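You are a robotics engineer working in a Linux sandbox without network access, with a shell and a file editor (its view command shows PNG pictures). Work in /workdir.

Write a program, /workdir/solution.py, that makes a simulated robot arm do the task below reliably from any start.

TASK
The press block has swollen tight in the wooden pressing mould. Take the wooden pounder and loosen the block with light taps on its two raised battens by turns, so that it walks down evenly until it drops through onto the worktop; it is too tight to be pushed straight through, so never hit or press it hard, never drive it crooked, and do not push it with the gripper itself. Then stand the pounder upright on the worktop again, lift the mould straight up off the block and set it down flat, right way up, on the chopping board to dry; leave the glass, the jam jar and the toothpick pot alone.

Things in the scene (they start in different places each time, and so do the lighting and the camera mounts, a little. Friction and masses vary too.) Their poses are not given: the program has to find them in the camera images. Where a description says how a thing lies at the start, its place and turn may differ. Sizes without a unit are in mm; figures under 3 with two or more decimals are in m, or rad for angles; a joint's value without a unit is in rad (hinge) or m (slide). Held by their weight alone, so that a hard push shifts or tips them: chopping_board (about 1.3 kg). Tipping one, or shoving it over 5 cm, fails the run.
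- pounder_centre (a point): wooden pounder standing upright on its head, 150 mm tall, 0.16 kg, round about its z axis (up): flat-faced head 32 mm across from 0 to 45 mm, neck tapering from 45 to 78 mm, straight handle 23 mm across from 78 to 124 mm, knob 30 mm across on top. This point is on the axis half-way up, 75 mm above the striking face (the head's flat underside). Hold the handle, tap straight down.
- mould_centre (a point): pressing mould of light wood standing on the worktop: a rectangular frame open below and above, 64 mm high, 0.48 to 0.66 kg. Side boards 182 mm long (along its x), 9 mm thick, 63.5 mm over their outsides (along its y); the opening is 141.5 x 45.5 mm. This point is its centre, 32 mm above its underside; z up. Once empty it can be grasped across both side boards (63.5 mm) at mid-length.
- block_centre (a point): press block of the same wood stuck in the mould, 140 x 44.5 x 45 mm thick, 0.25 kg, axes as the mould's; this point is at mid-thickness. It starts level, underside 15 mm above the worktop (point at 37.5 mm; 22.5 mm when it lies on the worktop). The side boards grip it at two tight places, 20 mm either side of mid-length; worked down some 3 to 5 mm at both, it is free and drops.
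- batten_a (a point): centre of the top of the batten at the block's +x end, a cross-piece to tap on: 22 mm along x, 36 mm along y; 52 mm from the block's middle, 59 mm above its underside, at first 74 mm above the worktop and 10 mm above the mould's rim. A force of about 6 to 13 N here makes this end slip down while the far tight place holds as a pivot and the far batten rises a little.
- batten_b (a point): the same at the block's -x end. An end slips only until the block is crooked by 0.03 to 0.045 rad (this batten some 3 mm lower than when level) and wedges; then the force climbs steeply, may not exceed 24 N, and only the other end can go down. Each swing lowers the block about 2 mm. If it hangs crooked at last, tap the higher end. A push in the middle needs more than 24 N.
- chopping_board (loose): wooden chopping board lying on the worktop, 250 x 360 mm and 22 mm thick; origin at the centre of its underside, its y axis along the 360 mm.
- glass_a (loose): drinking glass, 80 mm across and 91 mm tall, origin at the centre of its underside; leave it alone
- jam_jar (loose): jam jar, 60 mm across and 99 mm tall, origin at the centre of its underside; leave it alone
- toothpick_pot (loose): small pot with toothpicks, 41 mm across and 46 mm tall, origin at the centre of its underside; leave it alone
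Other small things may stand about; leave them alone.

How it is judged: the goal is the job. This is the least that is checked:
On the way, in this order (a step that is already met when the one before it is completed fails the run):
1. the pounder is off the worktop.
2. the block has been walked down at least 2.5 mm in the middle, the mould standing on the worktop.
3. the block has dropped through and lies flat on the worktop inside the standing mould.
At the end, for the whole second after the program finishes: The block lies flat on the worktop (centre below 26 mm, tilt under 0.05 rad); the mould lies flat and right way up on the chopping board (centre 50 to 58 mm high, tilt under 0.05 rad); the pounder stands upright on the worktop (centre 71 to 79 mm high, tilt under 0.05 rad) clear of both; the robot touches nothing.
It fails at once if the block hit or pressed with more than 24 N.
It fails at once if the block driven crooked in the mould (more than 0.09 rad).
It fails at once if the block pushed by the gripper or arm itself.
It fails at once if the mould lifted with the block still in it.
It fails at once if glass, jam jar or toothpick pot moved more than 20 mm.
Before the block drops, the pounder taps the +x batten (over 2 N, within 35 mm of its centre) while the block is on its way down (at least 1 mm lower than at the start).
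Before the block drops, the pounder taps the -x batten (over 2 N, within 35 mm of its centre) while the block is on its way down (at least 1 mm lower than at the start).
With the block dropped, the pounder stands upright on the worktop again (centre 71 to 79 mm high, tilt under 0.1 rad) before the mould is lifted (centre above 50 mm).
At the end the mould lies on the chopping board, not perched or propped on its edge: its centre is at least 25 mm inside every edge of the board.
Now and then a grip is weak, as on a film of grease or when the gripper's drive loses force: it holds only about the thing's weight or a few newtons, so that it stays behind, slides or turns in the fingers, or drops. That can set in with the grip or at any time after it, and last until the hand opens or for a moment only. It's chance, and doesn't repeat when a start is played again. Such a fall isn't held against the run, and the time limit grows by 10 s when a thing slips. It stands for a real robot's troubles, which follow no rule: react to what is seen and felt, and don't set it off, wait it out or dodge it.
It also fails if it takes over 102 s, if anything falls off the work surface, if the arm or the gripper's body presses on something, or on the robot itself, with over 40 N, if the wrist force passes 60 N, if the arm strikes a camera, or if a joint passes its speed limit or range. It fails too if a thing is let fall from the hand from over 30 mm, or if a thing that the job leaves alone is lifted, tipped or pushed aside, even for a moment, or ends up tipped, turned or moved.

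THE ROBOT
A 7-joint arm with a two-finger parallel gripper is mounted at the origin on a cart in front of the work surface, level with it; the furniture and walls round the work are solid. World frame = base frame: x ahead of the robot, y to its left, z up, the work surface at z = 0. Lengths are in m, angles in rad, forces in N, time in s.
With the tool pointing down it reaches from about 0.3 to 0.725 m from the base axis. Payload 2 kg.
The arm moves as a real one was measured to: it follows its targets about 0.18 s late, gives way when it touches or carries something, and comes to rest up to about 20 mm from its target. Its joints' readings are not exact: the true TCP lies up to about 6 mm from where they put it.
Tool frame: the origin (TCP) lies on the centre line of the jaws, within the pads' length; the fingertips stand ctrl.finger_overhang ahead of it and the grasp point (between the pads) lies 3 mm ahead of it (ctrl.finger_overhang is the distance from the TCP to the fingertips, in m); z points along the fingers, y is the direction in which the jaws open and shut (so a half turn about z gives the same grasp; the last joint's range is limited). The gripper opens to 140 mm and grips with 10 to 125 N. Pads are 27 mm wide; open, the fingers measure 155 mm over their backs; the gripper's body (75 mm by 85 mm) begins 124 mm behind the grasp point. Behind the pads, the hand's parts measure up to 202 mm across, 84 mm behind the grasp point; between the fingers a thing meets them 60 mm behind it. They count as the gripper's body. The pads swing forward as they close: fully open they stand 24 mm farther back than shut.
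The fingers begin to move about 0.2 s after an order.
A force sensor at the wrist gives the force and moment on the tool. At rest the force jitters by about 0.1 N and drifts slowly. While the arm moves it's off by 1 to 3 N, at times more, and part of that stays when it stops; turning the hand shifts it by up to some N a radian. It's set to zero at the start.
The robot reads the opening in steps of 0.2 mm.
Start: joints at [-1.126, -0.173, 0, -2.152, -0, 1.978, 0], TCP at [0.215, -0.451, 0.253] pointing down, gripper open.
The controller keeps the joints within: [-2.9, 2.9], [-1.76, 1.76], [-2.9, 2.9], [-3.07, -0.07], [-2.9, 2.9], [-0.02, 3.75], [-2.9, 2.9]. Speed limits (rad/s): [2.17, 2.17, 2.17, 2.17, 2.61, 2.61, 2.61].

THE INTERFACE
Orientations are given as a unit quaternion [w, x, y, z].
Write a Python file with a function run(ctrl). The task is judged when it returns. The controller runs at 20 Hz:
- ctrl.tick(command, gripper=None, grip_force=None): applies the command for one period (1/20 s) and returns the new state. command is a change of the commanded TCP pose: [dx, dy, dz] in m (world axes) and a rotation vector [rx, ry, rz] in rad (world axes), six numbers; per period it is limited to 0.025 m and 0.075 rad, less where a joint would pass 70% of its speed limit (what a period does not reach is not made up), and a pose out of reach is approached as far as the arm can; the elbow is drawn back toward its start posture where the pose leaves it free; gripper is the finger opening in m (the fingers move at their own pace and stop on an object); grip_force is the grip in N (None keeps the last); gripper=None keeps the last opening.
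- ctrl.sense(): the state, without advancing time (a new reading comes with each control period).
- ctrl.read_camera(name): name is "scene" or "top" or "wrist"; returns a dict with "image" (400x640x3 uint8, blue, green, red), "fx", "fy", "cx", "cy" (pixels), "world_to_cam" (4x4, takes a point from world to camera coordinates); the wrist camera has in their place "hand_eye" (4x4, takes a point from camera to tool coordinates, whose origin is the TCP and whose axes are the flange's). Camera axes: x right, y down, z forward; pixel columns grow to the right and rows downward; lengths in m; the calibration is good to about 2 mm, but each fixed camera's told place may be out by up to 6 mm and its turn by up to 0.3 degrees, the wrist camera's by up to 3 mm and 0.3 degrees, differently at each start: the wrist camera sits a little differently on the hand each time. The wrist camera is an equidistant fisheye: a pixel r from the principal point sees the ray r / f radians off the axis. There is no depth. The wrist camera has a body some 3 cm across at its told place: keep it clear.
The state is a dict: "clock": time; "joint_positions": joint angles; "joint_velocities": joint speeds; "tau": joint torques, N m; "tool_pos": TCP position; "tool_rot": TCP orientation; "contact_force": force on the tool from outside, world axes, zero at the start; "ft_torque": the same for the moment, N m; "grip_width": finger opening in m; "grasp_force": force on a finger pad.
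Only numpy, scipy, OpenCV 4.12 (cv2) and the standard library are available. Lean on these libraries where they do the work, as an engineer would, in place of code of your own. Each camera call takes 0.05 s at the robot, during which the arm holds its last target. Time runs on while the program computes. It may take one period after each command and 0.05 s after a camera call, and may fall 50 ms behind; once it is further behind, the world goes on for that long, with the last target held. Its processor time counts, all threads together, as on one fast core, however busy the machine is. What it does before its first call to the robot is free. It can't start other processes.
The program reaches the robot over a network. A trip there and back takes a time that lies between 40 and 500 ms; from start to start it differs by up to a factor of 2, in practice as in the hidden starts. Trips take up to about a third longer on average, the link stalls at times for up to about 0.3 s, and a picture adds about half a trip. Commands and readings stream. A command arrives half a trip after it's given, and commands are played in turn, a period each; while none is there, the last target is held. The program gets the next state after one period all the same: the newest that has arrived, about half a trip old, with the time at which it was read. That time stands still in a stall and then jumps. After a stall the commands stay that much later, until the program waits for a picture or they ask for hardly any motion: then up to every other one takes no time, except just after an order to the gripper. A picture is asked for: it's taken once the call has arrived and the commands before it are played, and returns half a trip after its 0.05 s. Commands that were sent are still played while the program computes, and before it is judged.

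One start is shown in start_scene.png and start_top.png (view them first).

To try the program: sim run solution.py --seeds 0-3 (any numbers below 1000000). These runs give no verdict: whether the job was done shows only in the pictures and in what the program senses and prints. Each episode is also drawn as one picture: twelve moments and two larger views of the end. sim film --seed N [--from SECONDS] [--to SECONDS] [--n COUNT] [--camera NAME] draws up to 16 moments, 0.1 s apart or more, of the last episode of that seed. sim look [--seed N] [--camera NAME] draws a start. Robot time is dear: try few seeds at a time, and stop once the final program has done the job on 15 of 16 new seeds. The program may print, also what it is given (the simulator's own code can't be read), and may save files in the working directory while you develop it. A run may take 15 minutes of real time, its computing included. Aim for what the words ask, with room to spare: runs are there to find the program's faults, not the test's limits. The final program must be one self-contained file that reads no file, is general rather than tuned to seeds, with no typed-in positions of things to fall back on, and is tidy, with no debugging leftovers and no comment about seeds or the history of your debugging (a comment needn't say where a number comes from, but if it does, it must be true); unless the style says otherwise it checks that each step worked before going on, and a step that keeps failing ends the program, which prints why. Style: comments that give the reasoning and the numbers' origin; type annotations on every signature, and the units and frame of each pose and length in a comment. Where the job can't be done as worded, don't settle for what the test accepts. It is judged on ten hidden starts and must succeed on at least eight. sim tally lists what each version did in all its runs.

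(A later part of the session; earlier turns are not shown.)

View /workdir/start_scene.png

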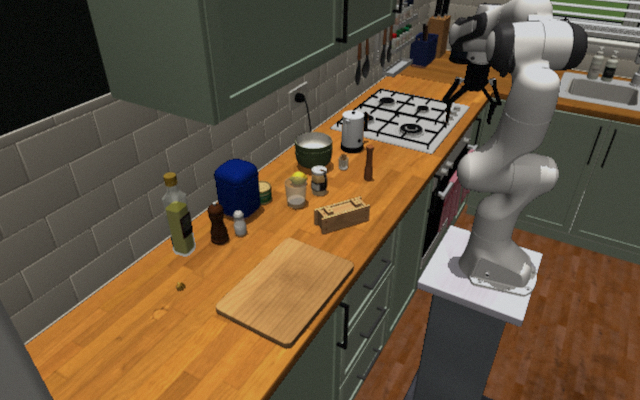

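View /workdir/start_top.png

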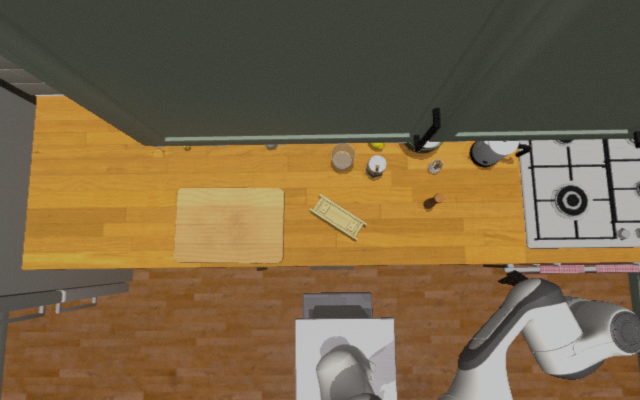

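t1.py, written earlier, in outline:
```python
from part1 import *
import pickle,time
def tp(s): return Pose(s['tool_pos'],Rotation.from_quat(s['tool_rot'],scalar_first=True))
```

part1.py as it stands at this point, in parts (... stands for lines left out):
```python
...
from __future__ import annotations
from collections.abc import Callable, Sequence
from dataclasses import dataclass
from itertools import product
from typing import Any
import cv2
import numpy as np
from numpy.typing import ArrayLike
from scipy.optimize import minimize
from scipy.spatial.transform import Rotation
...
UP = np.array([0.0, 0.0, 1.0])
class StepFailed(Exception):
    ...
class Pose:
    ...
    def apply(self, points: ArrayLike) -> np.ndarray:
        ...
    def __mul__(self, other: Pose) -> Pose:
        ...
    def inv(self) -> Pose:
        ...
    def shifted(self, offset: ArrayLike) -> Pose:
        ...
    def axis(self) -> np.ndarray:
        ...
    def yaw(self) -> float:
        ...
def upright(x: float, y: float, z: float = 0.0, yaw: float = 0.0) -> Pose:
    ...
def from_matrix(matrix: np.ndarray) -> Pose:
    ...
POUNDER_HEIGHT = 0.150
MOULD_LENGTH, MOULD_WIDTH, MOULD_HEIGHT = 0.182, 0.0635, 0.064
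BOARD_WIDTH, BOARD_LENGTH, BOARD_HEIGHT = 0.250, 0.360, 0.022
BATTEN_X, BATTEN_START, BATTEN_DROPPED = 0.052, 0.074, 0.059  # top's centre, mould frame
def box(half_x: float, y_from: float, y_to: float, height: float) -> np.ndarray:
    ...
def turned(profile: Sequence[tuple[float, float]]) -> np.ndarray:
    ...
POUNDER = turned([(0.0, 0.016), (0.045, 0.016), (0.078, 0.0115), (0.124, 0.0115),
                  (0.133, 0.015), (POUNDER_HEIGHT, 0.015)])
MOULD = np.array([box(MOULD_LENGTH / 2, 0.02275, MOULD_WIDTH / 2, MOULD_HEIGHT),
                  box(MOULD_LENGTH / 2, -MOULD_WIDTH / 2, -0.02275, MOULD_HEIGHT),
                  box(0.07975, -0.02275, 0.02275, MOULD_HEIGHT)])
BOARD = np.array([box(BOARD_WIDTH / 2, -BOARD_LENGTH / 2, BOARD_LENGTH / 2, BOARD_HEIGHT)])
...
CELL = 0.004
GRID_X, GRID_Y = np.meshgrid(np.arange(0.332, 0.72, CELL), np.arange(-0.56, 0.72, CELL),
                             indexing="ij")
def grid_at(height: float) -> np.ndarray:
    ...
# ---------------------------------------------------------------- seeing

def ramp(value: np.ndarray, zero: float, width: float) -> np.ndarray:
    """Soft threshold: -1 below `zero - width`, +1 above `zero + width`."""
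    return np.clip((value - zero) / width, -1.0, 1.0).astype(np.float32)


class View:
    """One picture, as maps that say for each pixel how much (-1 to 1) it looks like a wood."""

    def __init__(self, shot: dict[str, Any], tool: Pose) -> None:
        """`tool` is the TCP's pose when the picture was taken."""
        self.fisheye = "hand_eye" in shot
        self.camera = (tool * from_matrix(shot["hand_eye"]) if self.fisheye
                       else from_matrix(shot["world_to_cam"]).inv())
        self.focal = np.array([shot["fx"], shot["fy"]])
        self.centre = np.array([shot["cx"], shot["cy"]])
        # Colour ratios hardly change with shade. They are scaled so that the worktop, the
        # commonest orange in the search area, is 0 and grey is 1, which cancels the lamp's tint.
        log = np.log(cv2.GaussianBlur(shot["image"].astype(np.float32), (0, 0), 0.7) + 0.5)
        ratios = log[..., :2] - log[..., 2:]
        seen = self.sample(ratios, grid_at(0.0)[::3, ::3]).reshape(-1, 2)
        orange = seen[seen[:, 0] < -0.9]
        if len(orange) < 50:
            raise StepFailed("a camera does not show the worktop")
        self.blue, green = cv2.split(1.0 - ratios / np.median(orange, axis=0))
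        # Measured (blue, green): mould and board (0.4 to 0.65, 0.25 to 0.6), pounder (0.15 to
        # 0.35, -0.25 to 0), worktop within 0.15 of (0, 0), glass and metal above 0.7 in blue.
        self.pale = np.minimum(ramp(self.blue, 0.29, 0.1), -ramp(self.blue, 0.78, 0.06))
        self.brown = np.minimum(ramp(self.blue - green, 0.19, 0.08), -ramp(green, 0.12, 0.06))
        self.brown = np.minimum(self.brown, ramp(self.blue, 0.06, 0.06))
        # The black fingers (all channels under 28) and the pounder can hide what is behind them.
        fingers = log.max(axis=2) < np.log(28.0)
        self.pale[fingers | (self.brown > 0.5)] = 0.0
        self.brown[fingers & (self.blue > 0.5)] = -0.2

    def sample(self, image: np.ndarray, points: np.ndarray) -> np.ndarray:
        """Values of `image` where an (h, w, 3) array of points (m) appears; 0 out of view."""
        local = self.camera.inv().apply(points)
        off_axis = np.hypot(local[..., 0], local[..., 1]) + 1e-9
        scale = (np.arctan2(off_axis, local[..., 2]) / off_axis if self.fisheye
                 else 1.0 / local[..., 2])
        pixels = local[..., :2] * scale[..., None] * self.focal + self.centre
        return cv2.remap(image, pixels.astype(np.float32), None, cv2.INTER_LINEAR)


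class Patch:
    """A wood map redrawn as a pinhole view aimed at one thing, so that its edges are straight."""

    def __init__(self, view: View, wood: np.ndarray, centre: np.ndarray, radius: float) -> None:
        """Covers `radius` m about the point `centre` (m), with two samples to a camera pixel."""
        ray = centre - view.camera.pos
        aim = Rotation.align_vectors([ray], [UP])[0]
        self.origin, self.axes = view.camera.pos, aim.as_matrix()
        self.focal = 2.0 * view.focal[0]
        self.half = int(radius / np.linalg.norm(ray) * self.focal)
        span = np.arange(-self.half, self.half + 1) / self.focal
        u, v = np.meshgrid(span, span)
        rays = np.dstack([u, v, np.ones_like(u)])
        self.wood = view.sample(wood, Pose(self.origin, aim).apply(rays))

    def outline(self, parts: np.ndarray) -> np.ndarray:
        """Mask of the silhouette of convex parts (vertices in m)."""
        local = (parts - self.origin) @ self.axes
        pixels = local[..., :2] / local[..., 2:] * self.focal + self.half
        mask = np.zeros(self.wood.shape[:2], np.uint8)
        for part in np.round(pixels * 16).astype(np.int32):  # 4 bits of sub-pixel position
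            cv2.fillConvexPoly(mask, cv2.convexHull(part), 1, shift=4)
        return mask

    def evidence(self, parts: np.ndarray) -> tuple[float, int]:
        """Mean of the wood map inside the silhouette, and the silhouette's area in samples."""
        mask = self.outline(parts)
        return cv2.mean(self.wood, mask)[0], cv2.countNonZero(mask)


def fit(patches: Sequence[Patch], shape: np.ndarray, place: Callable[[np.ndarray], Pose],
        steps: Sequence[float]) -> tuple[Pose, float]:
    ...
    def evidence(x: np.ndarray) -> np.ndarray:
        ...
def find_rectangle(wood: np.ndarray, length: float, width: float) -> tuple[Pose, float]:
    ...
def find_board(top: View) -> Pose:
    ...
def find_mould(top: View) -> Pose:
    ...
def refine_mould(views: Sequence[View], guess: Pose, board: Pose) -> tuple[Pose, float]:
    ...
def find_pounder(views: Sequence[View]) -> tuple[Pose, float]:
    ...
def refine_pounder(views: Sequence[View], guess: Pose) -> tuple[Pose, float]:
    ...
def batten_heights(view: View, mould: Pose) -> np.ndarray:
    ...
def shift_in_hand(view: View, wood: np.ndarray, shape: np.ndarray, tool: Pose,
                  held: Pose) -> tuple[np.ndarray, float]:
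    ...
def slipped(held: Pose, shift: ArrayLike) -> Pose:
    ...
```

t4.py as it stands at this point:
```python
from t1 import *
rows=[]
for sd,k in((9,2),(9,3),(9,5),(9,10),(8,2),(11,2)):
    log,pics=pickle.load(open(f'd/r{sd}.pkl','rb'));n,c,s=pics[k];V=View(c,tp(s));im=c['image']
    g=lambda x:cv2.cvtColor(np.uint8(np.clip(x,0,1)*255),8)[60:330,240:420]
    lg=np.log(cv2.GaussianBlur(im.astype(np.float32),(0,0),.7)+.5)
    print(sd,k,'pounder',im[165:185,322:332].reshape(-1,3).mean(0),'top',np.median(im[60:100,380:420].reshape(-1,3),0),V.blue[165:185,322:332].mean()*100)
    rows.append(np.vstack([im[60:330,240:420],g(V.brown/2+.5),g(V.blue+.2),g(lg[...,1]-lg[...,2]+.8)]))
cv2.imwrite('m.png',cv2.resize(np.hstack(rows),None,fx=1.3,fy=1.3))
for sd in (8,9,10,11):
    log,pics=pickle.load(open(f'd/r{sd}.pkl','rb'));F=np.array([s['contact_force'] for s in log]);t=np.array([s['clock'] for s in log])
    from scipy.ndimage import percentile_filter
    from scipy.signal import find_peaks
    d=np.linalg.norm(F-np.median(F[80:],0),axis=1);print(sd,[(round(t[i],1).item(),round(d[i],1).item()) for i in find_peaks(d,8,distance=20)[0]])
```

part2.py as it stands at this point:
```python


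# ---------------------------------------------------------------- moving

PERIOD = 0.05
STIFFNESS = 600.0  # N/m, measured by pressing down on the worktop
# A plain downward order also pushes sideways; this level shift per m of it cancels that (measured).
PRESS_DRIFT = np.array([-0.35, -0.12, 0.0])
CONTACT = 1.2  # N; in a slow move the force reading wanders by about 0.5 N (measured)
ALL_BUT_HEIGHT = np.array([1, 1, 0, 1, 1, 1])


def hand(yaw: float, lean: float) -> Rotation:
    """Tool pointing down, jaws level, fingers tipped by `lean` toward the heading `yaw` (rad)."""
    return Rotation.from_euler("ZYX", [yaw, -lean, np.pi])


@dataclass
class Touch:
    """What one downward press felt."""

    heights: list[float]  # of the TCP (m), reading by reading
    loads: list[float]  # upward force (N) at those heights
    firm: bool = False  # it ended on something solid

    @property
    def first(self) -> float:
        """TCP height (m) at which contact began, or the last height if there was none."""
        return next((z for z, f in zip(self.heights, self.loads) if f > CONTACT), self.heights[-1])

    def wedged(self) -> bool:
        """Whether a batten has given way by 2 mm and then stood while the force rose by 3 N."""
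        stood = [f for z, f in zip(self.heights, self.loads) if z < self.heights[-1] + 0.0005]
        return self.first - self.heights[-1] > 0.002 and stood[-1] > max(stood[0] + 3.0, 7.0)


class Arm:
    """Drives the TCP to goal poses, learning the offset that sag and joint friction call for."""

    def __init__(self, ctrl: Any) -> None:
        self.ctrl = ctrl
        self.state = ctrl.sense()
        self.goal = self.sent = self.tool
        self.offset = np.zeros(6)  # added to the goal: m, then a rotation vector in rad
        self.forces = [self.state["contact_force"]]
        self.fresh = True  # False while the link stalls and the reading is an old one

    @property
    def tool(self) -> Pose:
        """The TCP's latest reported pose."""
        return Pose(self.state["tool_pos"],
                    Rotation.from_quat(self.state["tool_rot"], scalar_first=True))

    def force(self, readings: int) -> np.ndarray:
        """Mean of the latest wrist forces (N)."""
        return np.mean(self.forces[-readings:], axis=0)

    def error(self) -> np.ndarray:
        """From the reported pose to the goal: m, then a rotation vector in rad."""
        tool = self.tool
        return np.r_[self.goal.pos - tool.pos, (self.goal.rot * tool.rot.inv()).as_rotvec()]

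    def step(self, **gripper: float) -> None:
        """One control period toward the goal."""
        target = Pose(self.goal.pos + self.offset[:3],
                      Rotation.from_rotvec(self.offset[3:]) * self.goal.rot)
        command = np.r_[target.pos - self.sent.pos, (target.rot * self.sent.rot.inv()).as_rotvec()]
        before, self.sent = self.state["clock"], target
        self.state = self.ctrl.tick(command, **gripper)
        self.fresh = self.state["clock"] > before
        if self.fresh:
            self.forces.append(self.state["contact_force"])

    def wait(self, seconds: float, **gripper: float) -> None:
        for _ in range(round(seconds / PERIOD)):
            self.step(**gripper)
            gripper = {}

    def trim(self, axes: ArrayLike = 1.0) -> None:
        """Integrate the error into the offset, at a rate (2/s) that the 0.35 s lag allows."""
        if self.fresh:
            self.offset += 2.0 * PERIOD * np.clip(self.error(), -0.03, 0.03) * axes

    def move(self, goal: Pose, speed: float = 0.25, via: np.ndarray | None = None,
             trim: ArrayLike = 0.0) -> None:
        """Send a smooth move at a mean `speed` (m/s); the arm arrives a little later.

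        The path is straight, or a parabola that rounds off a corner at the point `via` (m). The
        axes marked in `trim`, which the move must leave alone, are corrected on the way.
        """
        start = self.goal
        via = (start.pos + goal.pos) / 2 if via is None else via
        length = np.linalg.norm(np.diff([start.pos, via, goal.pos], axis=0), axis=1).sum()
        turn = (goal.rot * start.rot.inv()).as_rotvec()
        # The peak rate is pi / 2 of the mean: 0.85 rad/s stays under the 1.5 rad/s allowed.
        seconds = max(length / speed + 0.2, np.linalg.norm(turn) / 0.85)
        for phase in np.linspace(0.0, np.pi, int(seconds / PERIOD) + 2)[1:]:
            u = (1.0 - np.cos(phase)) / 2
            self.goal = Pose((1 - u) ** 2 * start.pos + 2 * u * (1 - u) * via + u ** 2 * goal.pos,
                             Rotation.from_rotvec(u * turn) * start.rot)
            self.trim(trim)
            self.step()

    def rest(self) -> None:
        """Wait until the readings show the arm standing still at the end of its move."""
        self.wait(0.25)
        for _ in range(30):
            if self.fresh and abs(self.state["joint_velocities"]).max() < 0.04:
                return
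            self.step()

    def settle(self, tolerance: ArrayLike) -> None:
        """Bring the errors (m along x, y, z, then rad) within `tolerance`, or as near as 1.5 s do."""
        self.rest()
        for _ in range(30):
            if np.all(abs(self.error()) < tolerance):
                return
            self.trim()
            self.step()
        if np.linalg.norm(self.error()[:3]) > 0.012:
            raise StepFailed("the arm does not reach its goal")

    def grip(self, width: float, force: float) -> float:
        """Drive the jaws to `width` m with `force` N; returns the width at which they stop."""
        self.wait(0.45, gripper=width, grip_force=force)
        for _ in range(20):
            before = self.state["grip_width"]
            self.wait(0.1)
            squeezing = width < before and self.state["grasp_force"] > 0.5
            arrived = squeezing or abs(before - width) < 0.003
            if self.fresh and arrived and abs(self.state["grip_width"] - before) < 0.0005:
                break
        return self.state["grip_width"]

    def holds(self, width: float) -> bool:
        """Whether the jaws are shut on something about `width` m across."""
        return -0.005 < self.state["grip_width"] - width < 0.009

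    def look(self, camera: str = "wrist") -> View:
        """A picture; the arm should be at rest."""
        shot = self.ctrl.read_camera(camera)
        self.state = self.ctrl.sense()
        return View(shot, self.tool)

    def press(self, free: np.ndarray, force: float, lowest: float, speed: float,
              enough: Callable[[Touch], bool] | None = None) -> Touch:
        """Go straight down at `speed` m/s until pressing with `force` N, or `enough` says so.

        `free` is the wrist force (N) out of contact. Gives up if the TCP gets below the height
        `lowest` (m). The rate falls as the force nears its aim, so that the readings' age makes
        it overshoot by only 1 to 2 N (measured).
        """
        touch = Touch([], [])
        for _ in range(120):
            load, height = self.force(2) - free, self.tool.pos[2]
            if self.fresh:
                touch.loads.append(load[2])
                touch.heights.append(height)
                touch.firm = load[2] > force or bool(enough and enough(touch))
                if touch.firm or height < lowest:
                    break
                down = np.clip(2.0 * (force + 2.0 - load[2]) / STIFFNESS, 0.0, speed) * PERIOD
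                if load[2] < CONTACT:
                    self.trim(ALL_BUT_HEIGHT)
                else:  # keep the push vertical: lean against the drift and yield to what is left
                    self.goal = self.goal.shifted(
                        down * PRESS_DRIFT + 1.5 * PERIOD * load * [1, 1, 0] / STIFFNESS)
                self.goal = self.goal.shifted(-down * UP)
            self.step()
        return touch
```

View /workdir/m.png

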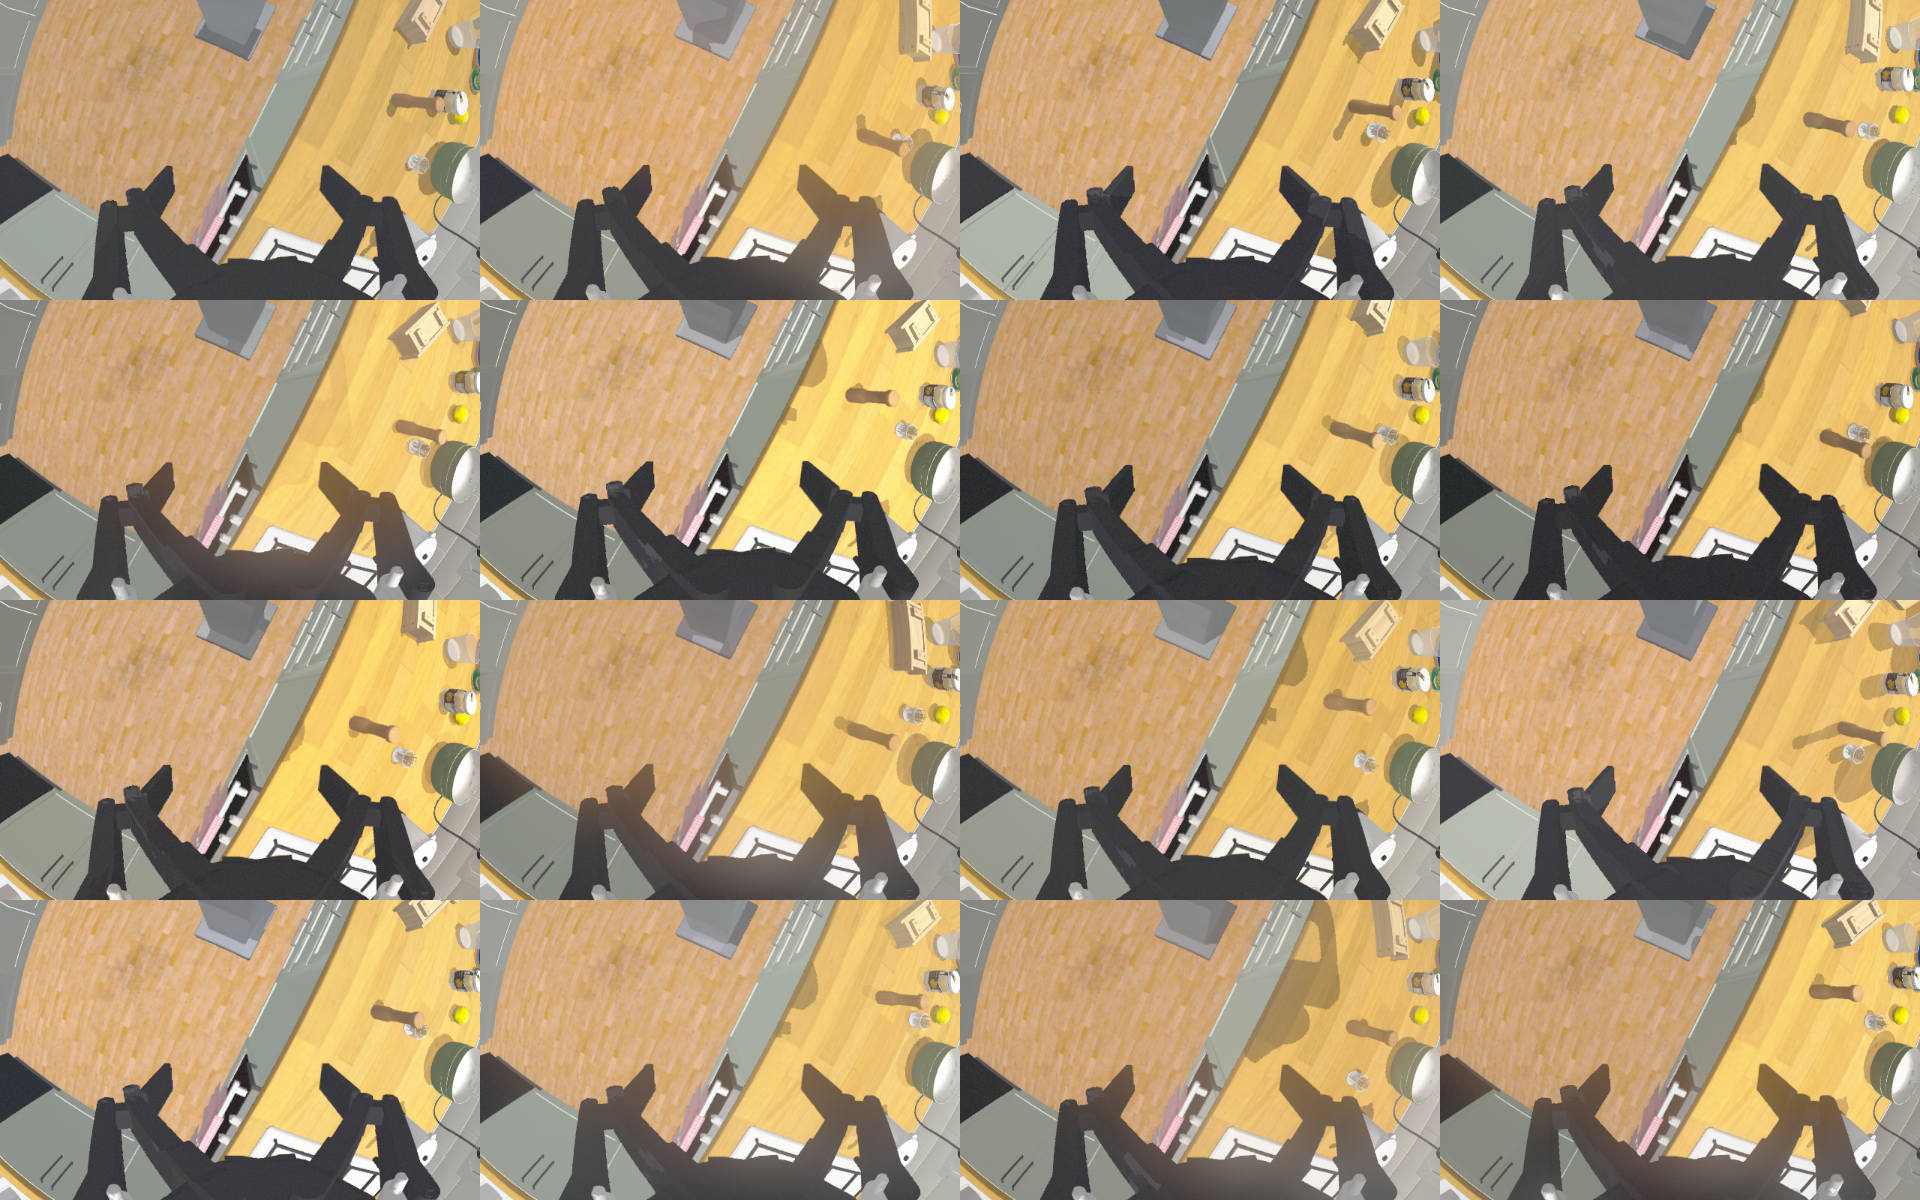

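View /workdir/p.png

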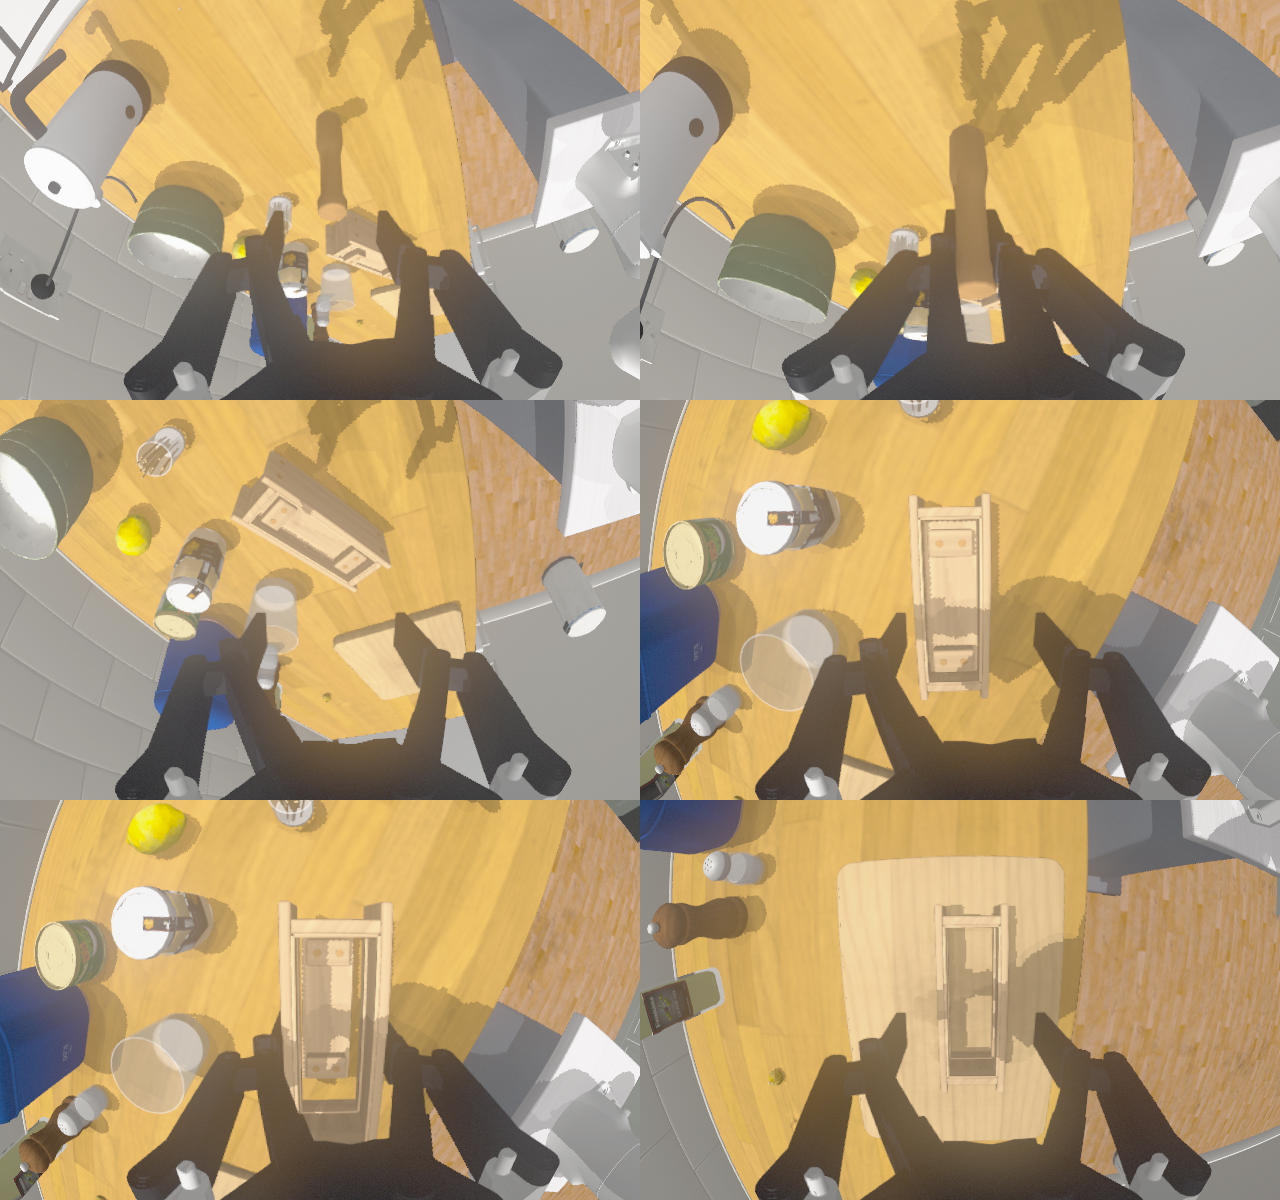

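```bash
cd /workdir; cat > t6.py <<'E'
import cv2,numpy as np,pickle
from scipy.ndimage import gaussian_filter
I=[pickle.load(open(f'd/s{i}.pkl','rb'))['wrist']['image'] for i in range(16)]
ref=np.max([I[k].max(2) for k in (0,2,3,5,6,7,8,10,12)],0)
M=cv2.erode(np.uint8(ref<30),np.ones((5,5)))>0;M[:,:140]=0;print(M.sum())
for sd in (1,4,9,13,14,15,0):
  out=[]
  for gam in (1,2.2):
   im=(I[sd]/255.)**gam
   for mode in ('wrap','reflect'):
    for s in (15,25,40,60,90):
      B=cv2.resize(gaussian_filter(cv2.resize(im,(160,100),interpolation=3),(s/4,s/4,0),mode=mode),(640,400))
      A=np.c_[B[M].ravel(),np.ones(M.sum()*3)];x=np.linalg.lstsq(A,im[M].ravel())[0]
      r=np.std((np.maximum(A@x,0)**(1/gam)-im[M].ravel()**(1/gam))*255);out.append((round(r,2).item(),gam,mode,s,x.round(3).tolist()))
  print(sd,sorted(out)[:3])
E
python3 t6.py
```

```text
24516
1 [(7.59, 1, 'reflect', 40, [0.4, -0.008]), (8.04, 1, 'reflect', 25, [0.391, 0.014]), (8.35, 1, 'reflect', 60, [0.405, -0.025])]
4 [(4.45, 2.2, 'reflect', 40, [0.062, -0.001]), (4.47, 1, 'reflect', 40, [0.274, 0.025]), (4.58, 1, 'reflect', 60, [0.288, 0.011])]
9 [(4.25, 1, 'reflect', 40, [0.387, 0.012]), (4.48, 1, 'reflect', 25, [0.393, 0.028]), (4.52, 2.2, 'reflect', 25, [0.111, 0.0])]
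13 [(2.95, 1, 'reflect', 40, [0.25, 0.033]), (3.06, 1, 'reflect', 25, [0.25, 0.046]), (3.26, 2.2, 'reflect', 25, [0.055, 0.002])]
14 [(4.76, 2.2, 'reflect', 40, [0.11, -0.002]), (4.86, 2.2, 'reflect', 25, [0.116, 0.001]), (5.05, 1, 'reflect', 40, [0.409, 0.007])]
15 [(6.22, 2.2, 'reflect', 40, [0.079, -0.0]), (6.25, 2.2, 'reflect', 25, [0.089, 0.001]), (6.29, 1, 'reflect', 40, [0.34, 0.021])]
0 [(1.9, 1, 'wrap', 40, [-0.041, 0.068]), (1.91, 1, 'wrap', 25, [-0.043, 0.066]), (1.92, 1, 'wrap', 60, [-0.036, 0.068])]
```

```bash
cd /workdir; cat > t6.py <<'E'
import cv2,numpy as np,pickle
from scipy.ndimage import gaussian_filter
I=[pickle.load(open(f'd/s{i}.pkl','rb'))['wrist']['image'] for i in range(16)]
ref=np.max([I[k].max(2) for k in (0,2,3,5,6,7,8,10,12)],0)
M=cv2.erode(np.uint8(ref<30),np.ones((5,5)))>0
rows=[]
for sd in (1,4,9,13,14,15):
  im=(I[sd]/255.)**2.2
  B=cv2.resize(gaussian_filter(cv2.resize(im,(160,100),interpolation=3),(10,10,0)),(640,400))
  r=(im[...,2]-.002)/B[...,2]*M
  rows.append(np.hstack([np.clip(I[sd]*3.,0,255).astype(np.uint8)[180:],cv2.applyColorMap(np.uint8(np.clip(r*1000,0,255)),2)[180:]]))
cv2.imwrite('m.png',np.vstack(rows))
E
python3 t6.py
```

View /workdir/m.png

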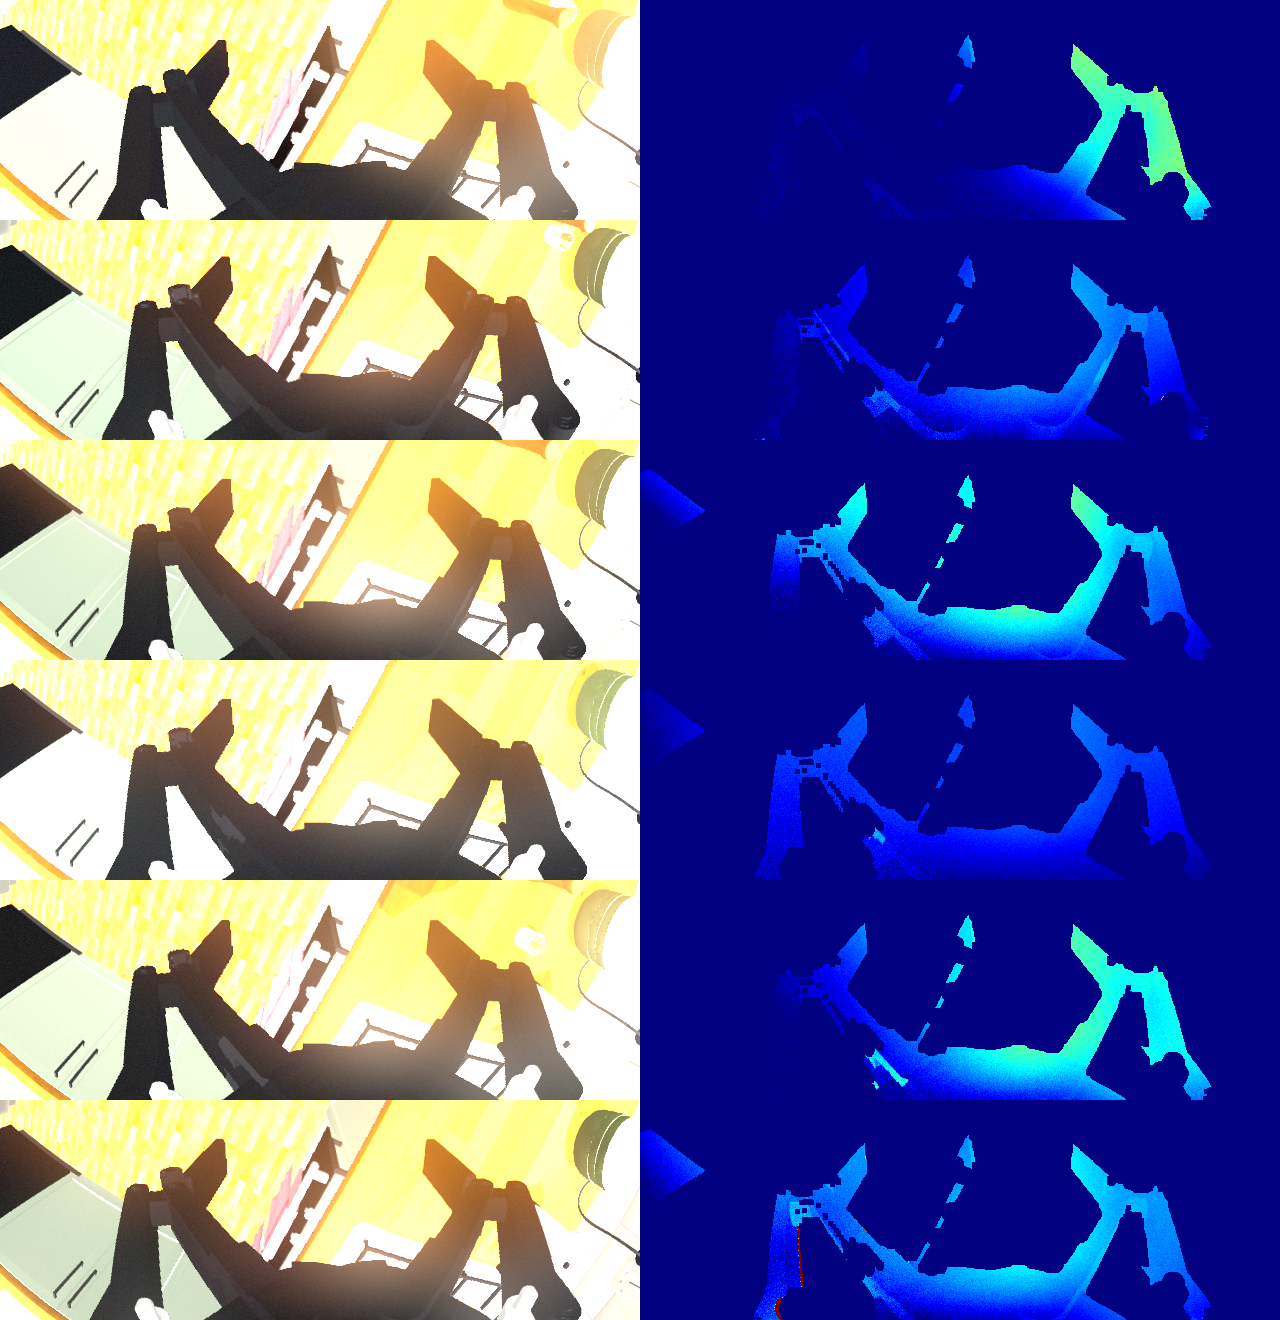

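```bash
cd /workdir; python3 - <<'E'
s=open('part1.py').read()
a=s.index('class View:');b=s.index('class Patch:')
s=s[:a]+'''class View:
    """One picture, as maps that say for each pixel how much (-1 to 1) it looks like a wood."""

    def __init__(self, shot: dict[str, Any], tool: Pose, opening: float) -> None:
        """`tool` is the TCP's pose and `opening` the jaws' (m) when the picture was taken."""
        self.fisheye = "hand_eye" in shot
        self.camera = (tool * from_matrix(shot["hand_eye"]) if self.fisheye
                       else from_matrix(shot["world_to_cam"]).inv())
        self.focal = np.array([shot["fx"], shot["fy"]])
        self.centre = np.array([shot["cx"], shot["cy"]])
        image = cv2.GaussianBlur(shot["image"].astype(np.float32), (0, 0), 0.7)
        if self.fisheye:
            image = self.unveiled(image, tool, opening)
        # Colour ratios hardly change with shade. They are scaled so that the worktop, the
        # commonest orange in the search area, is 0 and grey is 1, which cancels the lamp's tint.
        log = np.log(image + 0.5)
        ratios = log[..., :2] - log[..., 2:]
        seen = self.sample(ratios, grid_at(0.0)[::3, ::3]).reshape(-1, 2)
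        orange = seen[seen[:, 0] < -0.9]
        if len(orange) < 50:
            raise StepFailed("a camera does not show the worktop")
        self.blue, green = cv2.split(np.float32(1.0 - ratios / np.median(orange, axis=0)))
        # Measured (blue, green): mould and board (0.4 to 0.65, 0.25 to 0.6), pounder (0.15 to
        # 0.35, -0.25 to 0), worktop within 0.15 of (0, 0), glass and metal above 0.7 in blue.
        self.pale = np.minimum(ramp(self.blue, 0.29, 0.1), -ramp(self.blue, 0.78, 0.06))
        self.brown = np.minimum.reduce([ramp(self.blue - green, 0.18, 0.08),
                                        ramp(self.blue, 0.06, 0.06), -ramp(green, 0.12, 0.06)])
        # The black fingers and the pounder hide what is behind them: little or no evidence there.
        self.fingers = (image[..., 2] < 35.0) & self.fisheye
        self.brown[self.fingers] = -0.2
        self.pale[self.fingers | (self.brown > 0.5)] = 0.0

    def unveiled(self, image: np.ndarray, tool: Pose, opening: float) -> np.ndarray:
        """The wrist picture without the glare of a smudged lens.

        Glare mixes in a blurred copy (40 px, measured). The fingers are black, so the share of
        that copy's orange which shows on them is the share to take out.
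        """
        small = cv2.resize(image, None, fx=1 / 8, fy=1 / 8, interpolation=cv2.INTER_AREA)
        veil = cv2.resize(cv2.GaussianBlur(small, (0, 0), 40 / 8), image.shape[1::-1])
        shares = []
        for side in (-1, 1):  # a strip across each finger's flank, tool frame
            strip = tool.apply([[[-0.0135, side * (opening / 2 + y), z]
                                 for y in np.linspace(-0.002, 0.012, 15)]
                                for z in np.linspace(-0.02, 0.0, 6)])
            seen, glow = (self.sample(picture, strip).reshape(-1, 3) for picture in (image, veil))
            darkest = np.argsort(seen[:, 2])[:20]
            shares.append(np.mean(seen[darkest, 2] - seen[darkest, 0])
                          / max(np.mean(glow[darkest, 2] - glow[darkest, 0]), 25.0))
        share = np.float32(np.clip(np.mean(shares), 0.0, 0.6))
        self.share = shares
        return np.maximum((image - share * veil) / (1 - share), 2.0)

    def sample(self, image: np.ndarray, points: np.ndarray) -> np.ndarray:
        """Values of `image` where an (h, w, 3) array of points (m) appears; 0 out of view."""
        local = self.camera.inv().apply(points)
        off_axis = np.hypot(local[..., 0], local[..., 1]) + 1e-9
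        scale = (np.arctan2(off_axis, local[..., 2]) / off_axis if self.fisheye
                 else 1.0 / local[..., 2])
        pixels = local[..., :2] * scale[..., None] * self.focal + self.centre
        return cv2.remap(image, pixels.astype(np.float32), None, cv2.INTER_LINEAR)


'''+s[b:]
open('part1.py','w').write(s)
E
sed -i 's/View(shot, self.tool)/View(shot, self.tool, self.state["grip_width"])/' part2.py
cat > t4.py <<'E'
from t1 import *
VV=lambda p:View(p[1],tp(p[2]),p[2]['grip_width'])
g=lambda x:cv2.cvtColor(np.uint8(np.clip(x,0,1)*255),8)[50:350,230:430]
rows=[]
for sd in (9,8,10,11,0):
    log,pics=pickle.load(open(f'd/r{sd}.pkl','rb'));r=[]
    for k in (2,3,5,4,-2,-1,-1):
        V=VV(pics[k]);print(sd,k,np.round(V.share,2).tolist(),end='|')
        r.append(g(V.brown/2+.5) if len(r)<3 else g(V.pale/2+.5) if len(r)<5 else g((V.blue-.3)*2.5) if len(r)<6 else pics[k][1]['image'][50:350,230:430])
    rows.append(np.hstack(r));print()
cv2.imwrite('m.png',np.vstack(rows))
for i in range(16):
    D=pickle.load(open(f'd/s{i}.pkl','rb'));o=[]
    for al in (0,.35):
      Vs=[]
      for n in ('top','scene'):
        c=dict(D[n]);c['image']=(c['image']*(1-al)+al*cv2.GaussianBlur(c['image'],(0,0),40));Vs.append(View(c,tp(D['s']),.14))
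      M=np.min([np.mean([v.sample(v.brown,grid_at(z)) for z in np.linspace(.01,.14,7)],0) for v in Vs],0);M=cv2.blur(M,(3,3))
      p,m=find_pounder(Vs);far=np.hypot(GRID_X-p.pos[0],GRID_Y-p.pos[1])>.04
      o+=[p.pos[:2]*1e3,'%.2f %.2f'%(M.max(),M[far].max()),'%.2f %.2f'%(find_rectangle(Vs[0].sample(Vs[0].pale,grid_at(.064)),.172,.0675)[1],find_rectangle(Vs[0].sample(Vs[0].pale,grid_at(.022)),.36,.25)[1])]
    print(i,*o,np.round(View(D['wrist'],tp(D['s']),.14).share,2).tolist())
# landing
for sd in (8,9,10,11):
    log,pics=pickle.load(open(f'd/r{sd}.pkl','rb'))
    g=lambda k:np.array([s[k] for s in log])
    P=g('tool_pos');F=g('contact_force');t=g('clock');Q=Rotation.from_quat(g('tool_rot'),scalar_first=True);H=P+Q.apply([-.0595,0,.085])
    from scipy.signal import find_peaks
    f=F[:,2]-np.median(F[(t>10)&(t<30),2])
    for i in find_peaks(f*(t<36),7,distance=40)[0]:
        j=i
        while f[j]>1:j-=1
        k=max(0,j-22)
        print(sd,'%.1f'%t[i],'hover',H[k]*1e3,'touch',H[j]*1e3,'peak',H[i]*1e3)
E
python3 t4.py
```

View /workdir/m.png

```text
9 2 [0.4000000059604645, 0.41999998688697815]|9 3 [0.4000000059604645, 0.41999998688697815]|9 5 [0.4399999976158142, 0.44999998807907104]|9 4 [0.41999998688697815, 0.3799999952316284]|9 -2 [0.8399999737739563, 0.5699999928474426]|9 -1 [0.36000001430511475, 0.41999998688697815]|9 -1 [0.36000001430511475, 0.41999998688697815]|
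8 2 [-0.009999999776482582, -0.009999999776482582]|8 3 [-0.009999999776482582, -0.0]|8 5 [-0.009999999776482582, -0.0]|8 4 [-0.009999999776482582, -0.0]|8 -2 [1.149999976158142, 0.28999999165534973]|8 -1 [-0.0, -0.009999999776482582]|8 -1 [-0.0, -0.009999999776482582]|
10 2 [0.0, -0.009999999776482582]|10 3 [-0.009999999776482582, -0.009999999776482582]|10 5 [-0.009999999776482582, -0.009999999776482582]|10 4 [-0.009999999776482582, -0.009999999776482582]|10 -2 [0.8299999833106995, 0.30000001192092896]|10 -1 [0.019999999552965164, -0.009999999776482582]|10 -1 [0.019999999552965164, -0.009999999776482582]|
11 2 [-0.009999999776482582, -0.019999999552965164]|11 3 [-0.019999999552965164, -0.019999999552965164]|11 5 [-0.019999999552965164, -0.019999999552965164]|11 4 [-0.019999999552965164, -0.019999999552965164]|11 -2 [1.0099999904632568, 0.3700000047683716]|11 -1 [-0.009999999776482582, -0.0]|11 -1 [-0.009999999776482582, -0.0]|
0 2 [-0.009999999776482582, -0.009999999776482582]|0 3 [-0.009999999776482582, -0.009999999776482582]|0 5 [-0.019999999552965164, -0.009999999776482582]|0 4 [-0.009999999776482582, -0.019999999552965164]|0 -2 [0.7099999785423279, 0.25]|0 -1 [-0.009999999776482582, -0.009999999776482582]|0 -1 [-0.009999999776482582, -0.009999999776482582]|
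0 [ 500. -216.] 0.89 -0.40 0.89 0.87 [ 500. -216.] 0.03 -0.62 0.86 0.69 [0.5, 0.5699999928474426]
1 [ 512. -296.] 0.80 -0.26 0.84 0.89 [ 512. -304.] 0.03 -0.71 0.83 0.63 [0.8299999833106995, 0.2199999988079071]
2 [ 500. -220.] 0.54 0.02 0.88 0.92 [ 500. -220.] -0.21 -0.44 0.83 0.76 [0.7300000190734863, 0.550000011920929]
3 [ 460. -288.] 0.82 -0.07 0.88 0.93 [ 464. -300.] -0.33 -0.67 0.87 0.79 [0.07999999821186066, 0.0]
4 [ 552. -264.] 0.91 -0.20 0.88 0.87 [ 552. -260.] 0.15 -0.63 0.88 0.82 [0.3199999928474426, 0.20000000298023224]
5 [ 440. -248.] 0.26 -0.62 0.87 0.91 [ 440. -252.] -0.22 -0.86 0.89 0.82 [-0.009999999776482582, -0.009999999776482582]
6 [ 488. -304.] 0.58 -0.52 0.86 0.86 [ 492. -320.] -0.52 -0.92 0.88 0.70 [0.17000000178813934, 0.15000000596046448]
7 [ 520. -312.] 0.68 -0.24 0.84 0.93 [ 528. -328.] -0.17 -0.51 0.83 0.79 [0.17000000178813934, 0.09000000357627869]
8 [ 428. -316.] 0.88 -0.17 0.86 0.95 [ 432. -328.] 0.03 -0.74 0.88 0.80 [0.5699999928474426, 0.09000000357627869]
9 [ 476. -300.] 0.53 -0.05 0.87 0.88 [ 488. -320.] -0.21 -0.79 0.86 0.78 [0.4300000071525574, 0.41999998688697815]
10 [ 440. -256.] 0.95 -0.40 0.87 0.91 [ 440. -260.] 0.13 -0.72 0.76 0.67 [0.7300000190734863, 0.10000000149011612]
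11 [ 548. -252.] 0.49 0.08 0.89 0.86 [ 548. -252.] -0.28 -0.47 0.87 0.72 [0.699999988079071, 0.6899999976158142]
12 [ 468. -272.] 0.93 -0.43 0.89 0.86 [ 468. -276.] -0.07 -0.81 0.87 0.80 [0.029999999329447746, -0.009999999776482582]
13 [ 508. -204.] 0.74 -0.49 0.86 0.91 [ 512. -212.] -0.26 -0.85 0.82 0.72 [0.30000001192092896, 0.30000001192092896]
14 [ 524. -268.] 0.45 -0.19 0.85 0.85 [ 524. -272.] -0.43 -0.63 0.84 0.70 [0.6299999952316284, 0.4699999988079071]
15 [ 444. -244.] 0.48 -0.83 0.85 0.85 [ 444. -244.] -0.07 -0.95 0.84 0.74 [0.6499999761581421, 0.3400000035762787]
8 14.1 hover [467.  -11.7  96.5] touch [471.2 -11.5  76.6] peak [471.9 -13.5  71.5]
8 19.4 hover [454.2  85.9  97.9] touch [444.2  83.9  77.1] peak [451.9  92.8  70.9]
8 23.4 hover [468.1   1.6 101.7] touch [464.2 -17.4  76.1] peak [472.7 -16.6  68.5]
8 27.6 hover [455.2  83.   94.7] touch [447.5  87.3  76.6] peak [450.   93.8  66. ]
8 31.7 hover [471.3 -10.2  98.4] touch [462.4 -16.3  71.2] peak [473.9 -17.7  59.5]
9 13.3 hover [545.6 -71.6  91.8] touch [532.5 -72.2  75.1] peak [539.6 -68.5  70.4]
9 18.4 hover [498.1  27.2  94.8] touch [490.6  28.2  75.7] peak [497.4  36.1  70.8]
9 22.3 hover [541.  -60.9  99.5] touch [533.1 -66.   76.8] peak [536.9 -65.7  68.3]
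9 25.9 hover [504.1  25.7  93.7] touch [493.5  31.4  74.3] peak [496.7  36.1  66.1]
9 29.5 hover [543.4 -63.3  96.1] touch [533.6 -61.8  71.8] peak [536.6 -66.6  62.5]
9 32.9 hover [498.7  20.6  93.7] touch [493.1  31.6  63.4] peak [499.1  30.8  59.7]
10 14.1 hover [449.4 -91.2  89.8] touch [445.6 -92.2  71.6] peak [445.1 -93.7  67.2]
10 17.8 hover [476.  -13.   86.9] touch [476.2   6.7  72.4] peak [480.    9.7  66.4]
10 22.0 hover [457.  -67.2  87.3] touch [442.6 -90.   70.9] peak [443.7 -93.3  61.7]
10 25.4 hover [482.4  -0.2  85.8] touch [475.6   7.3  67.1] peak [478.3  10.7  59.6]
10 29.6 hover [442.7 -90.3  74.4] touch [447.2 -94.2  56.4] peak [449.9 -94.   54.8]
11 14.5 hover [415.9 -43.3 102.2] touch [415.6 -46.3  79.8] peak [419.  -47.7  71.2]
11 18.5 hover [454.9  45.3  98. ] touch [448.8  53.4  77.2] peak [456.4  61.8  71.1]
11 23.0 hover [427.2 -41.4  95.6] touch [413.2 -42.7  76.4] peak [421.6 -44.3  68.5]
11 26.7 hover [457.3  44.8  96.8] touch [449.4  54.7  74.3] peak [455.9  62.   66.1]
11 30.5 hover [426.4 -41.8  96.4] touch [413.9 -46.1  70.9] peak [424.8 -46.1  63.1]
11 34.6 hover [459.5  45.3  96.6] touch [451.7  55.3  60.7] peak [459.2  58.5  60. ]
```

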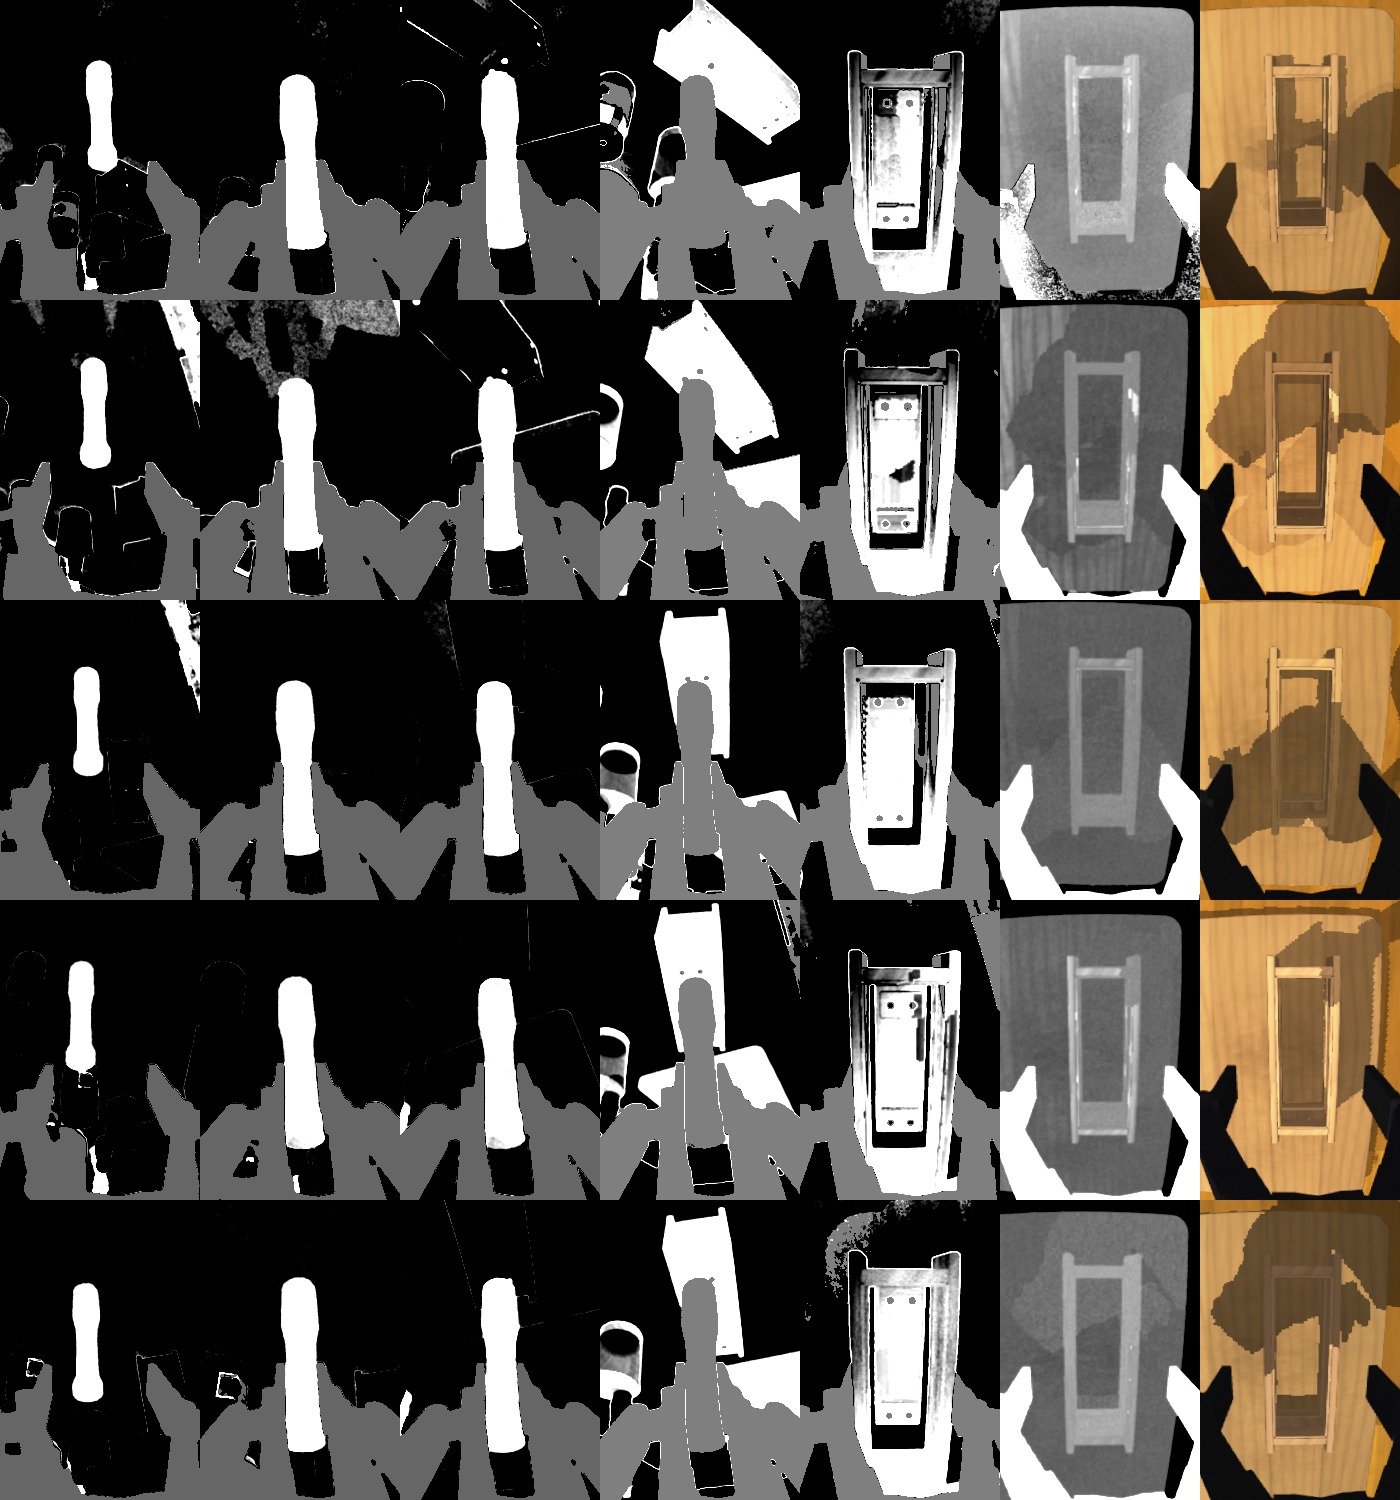

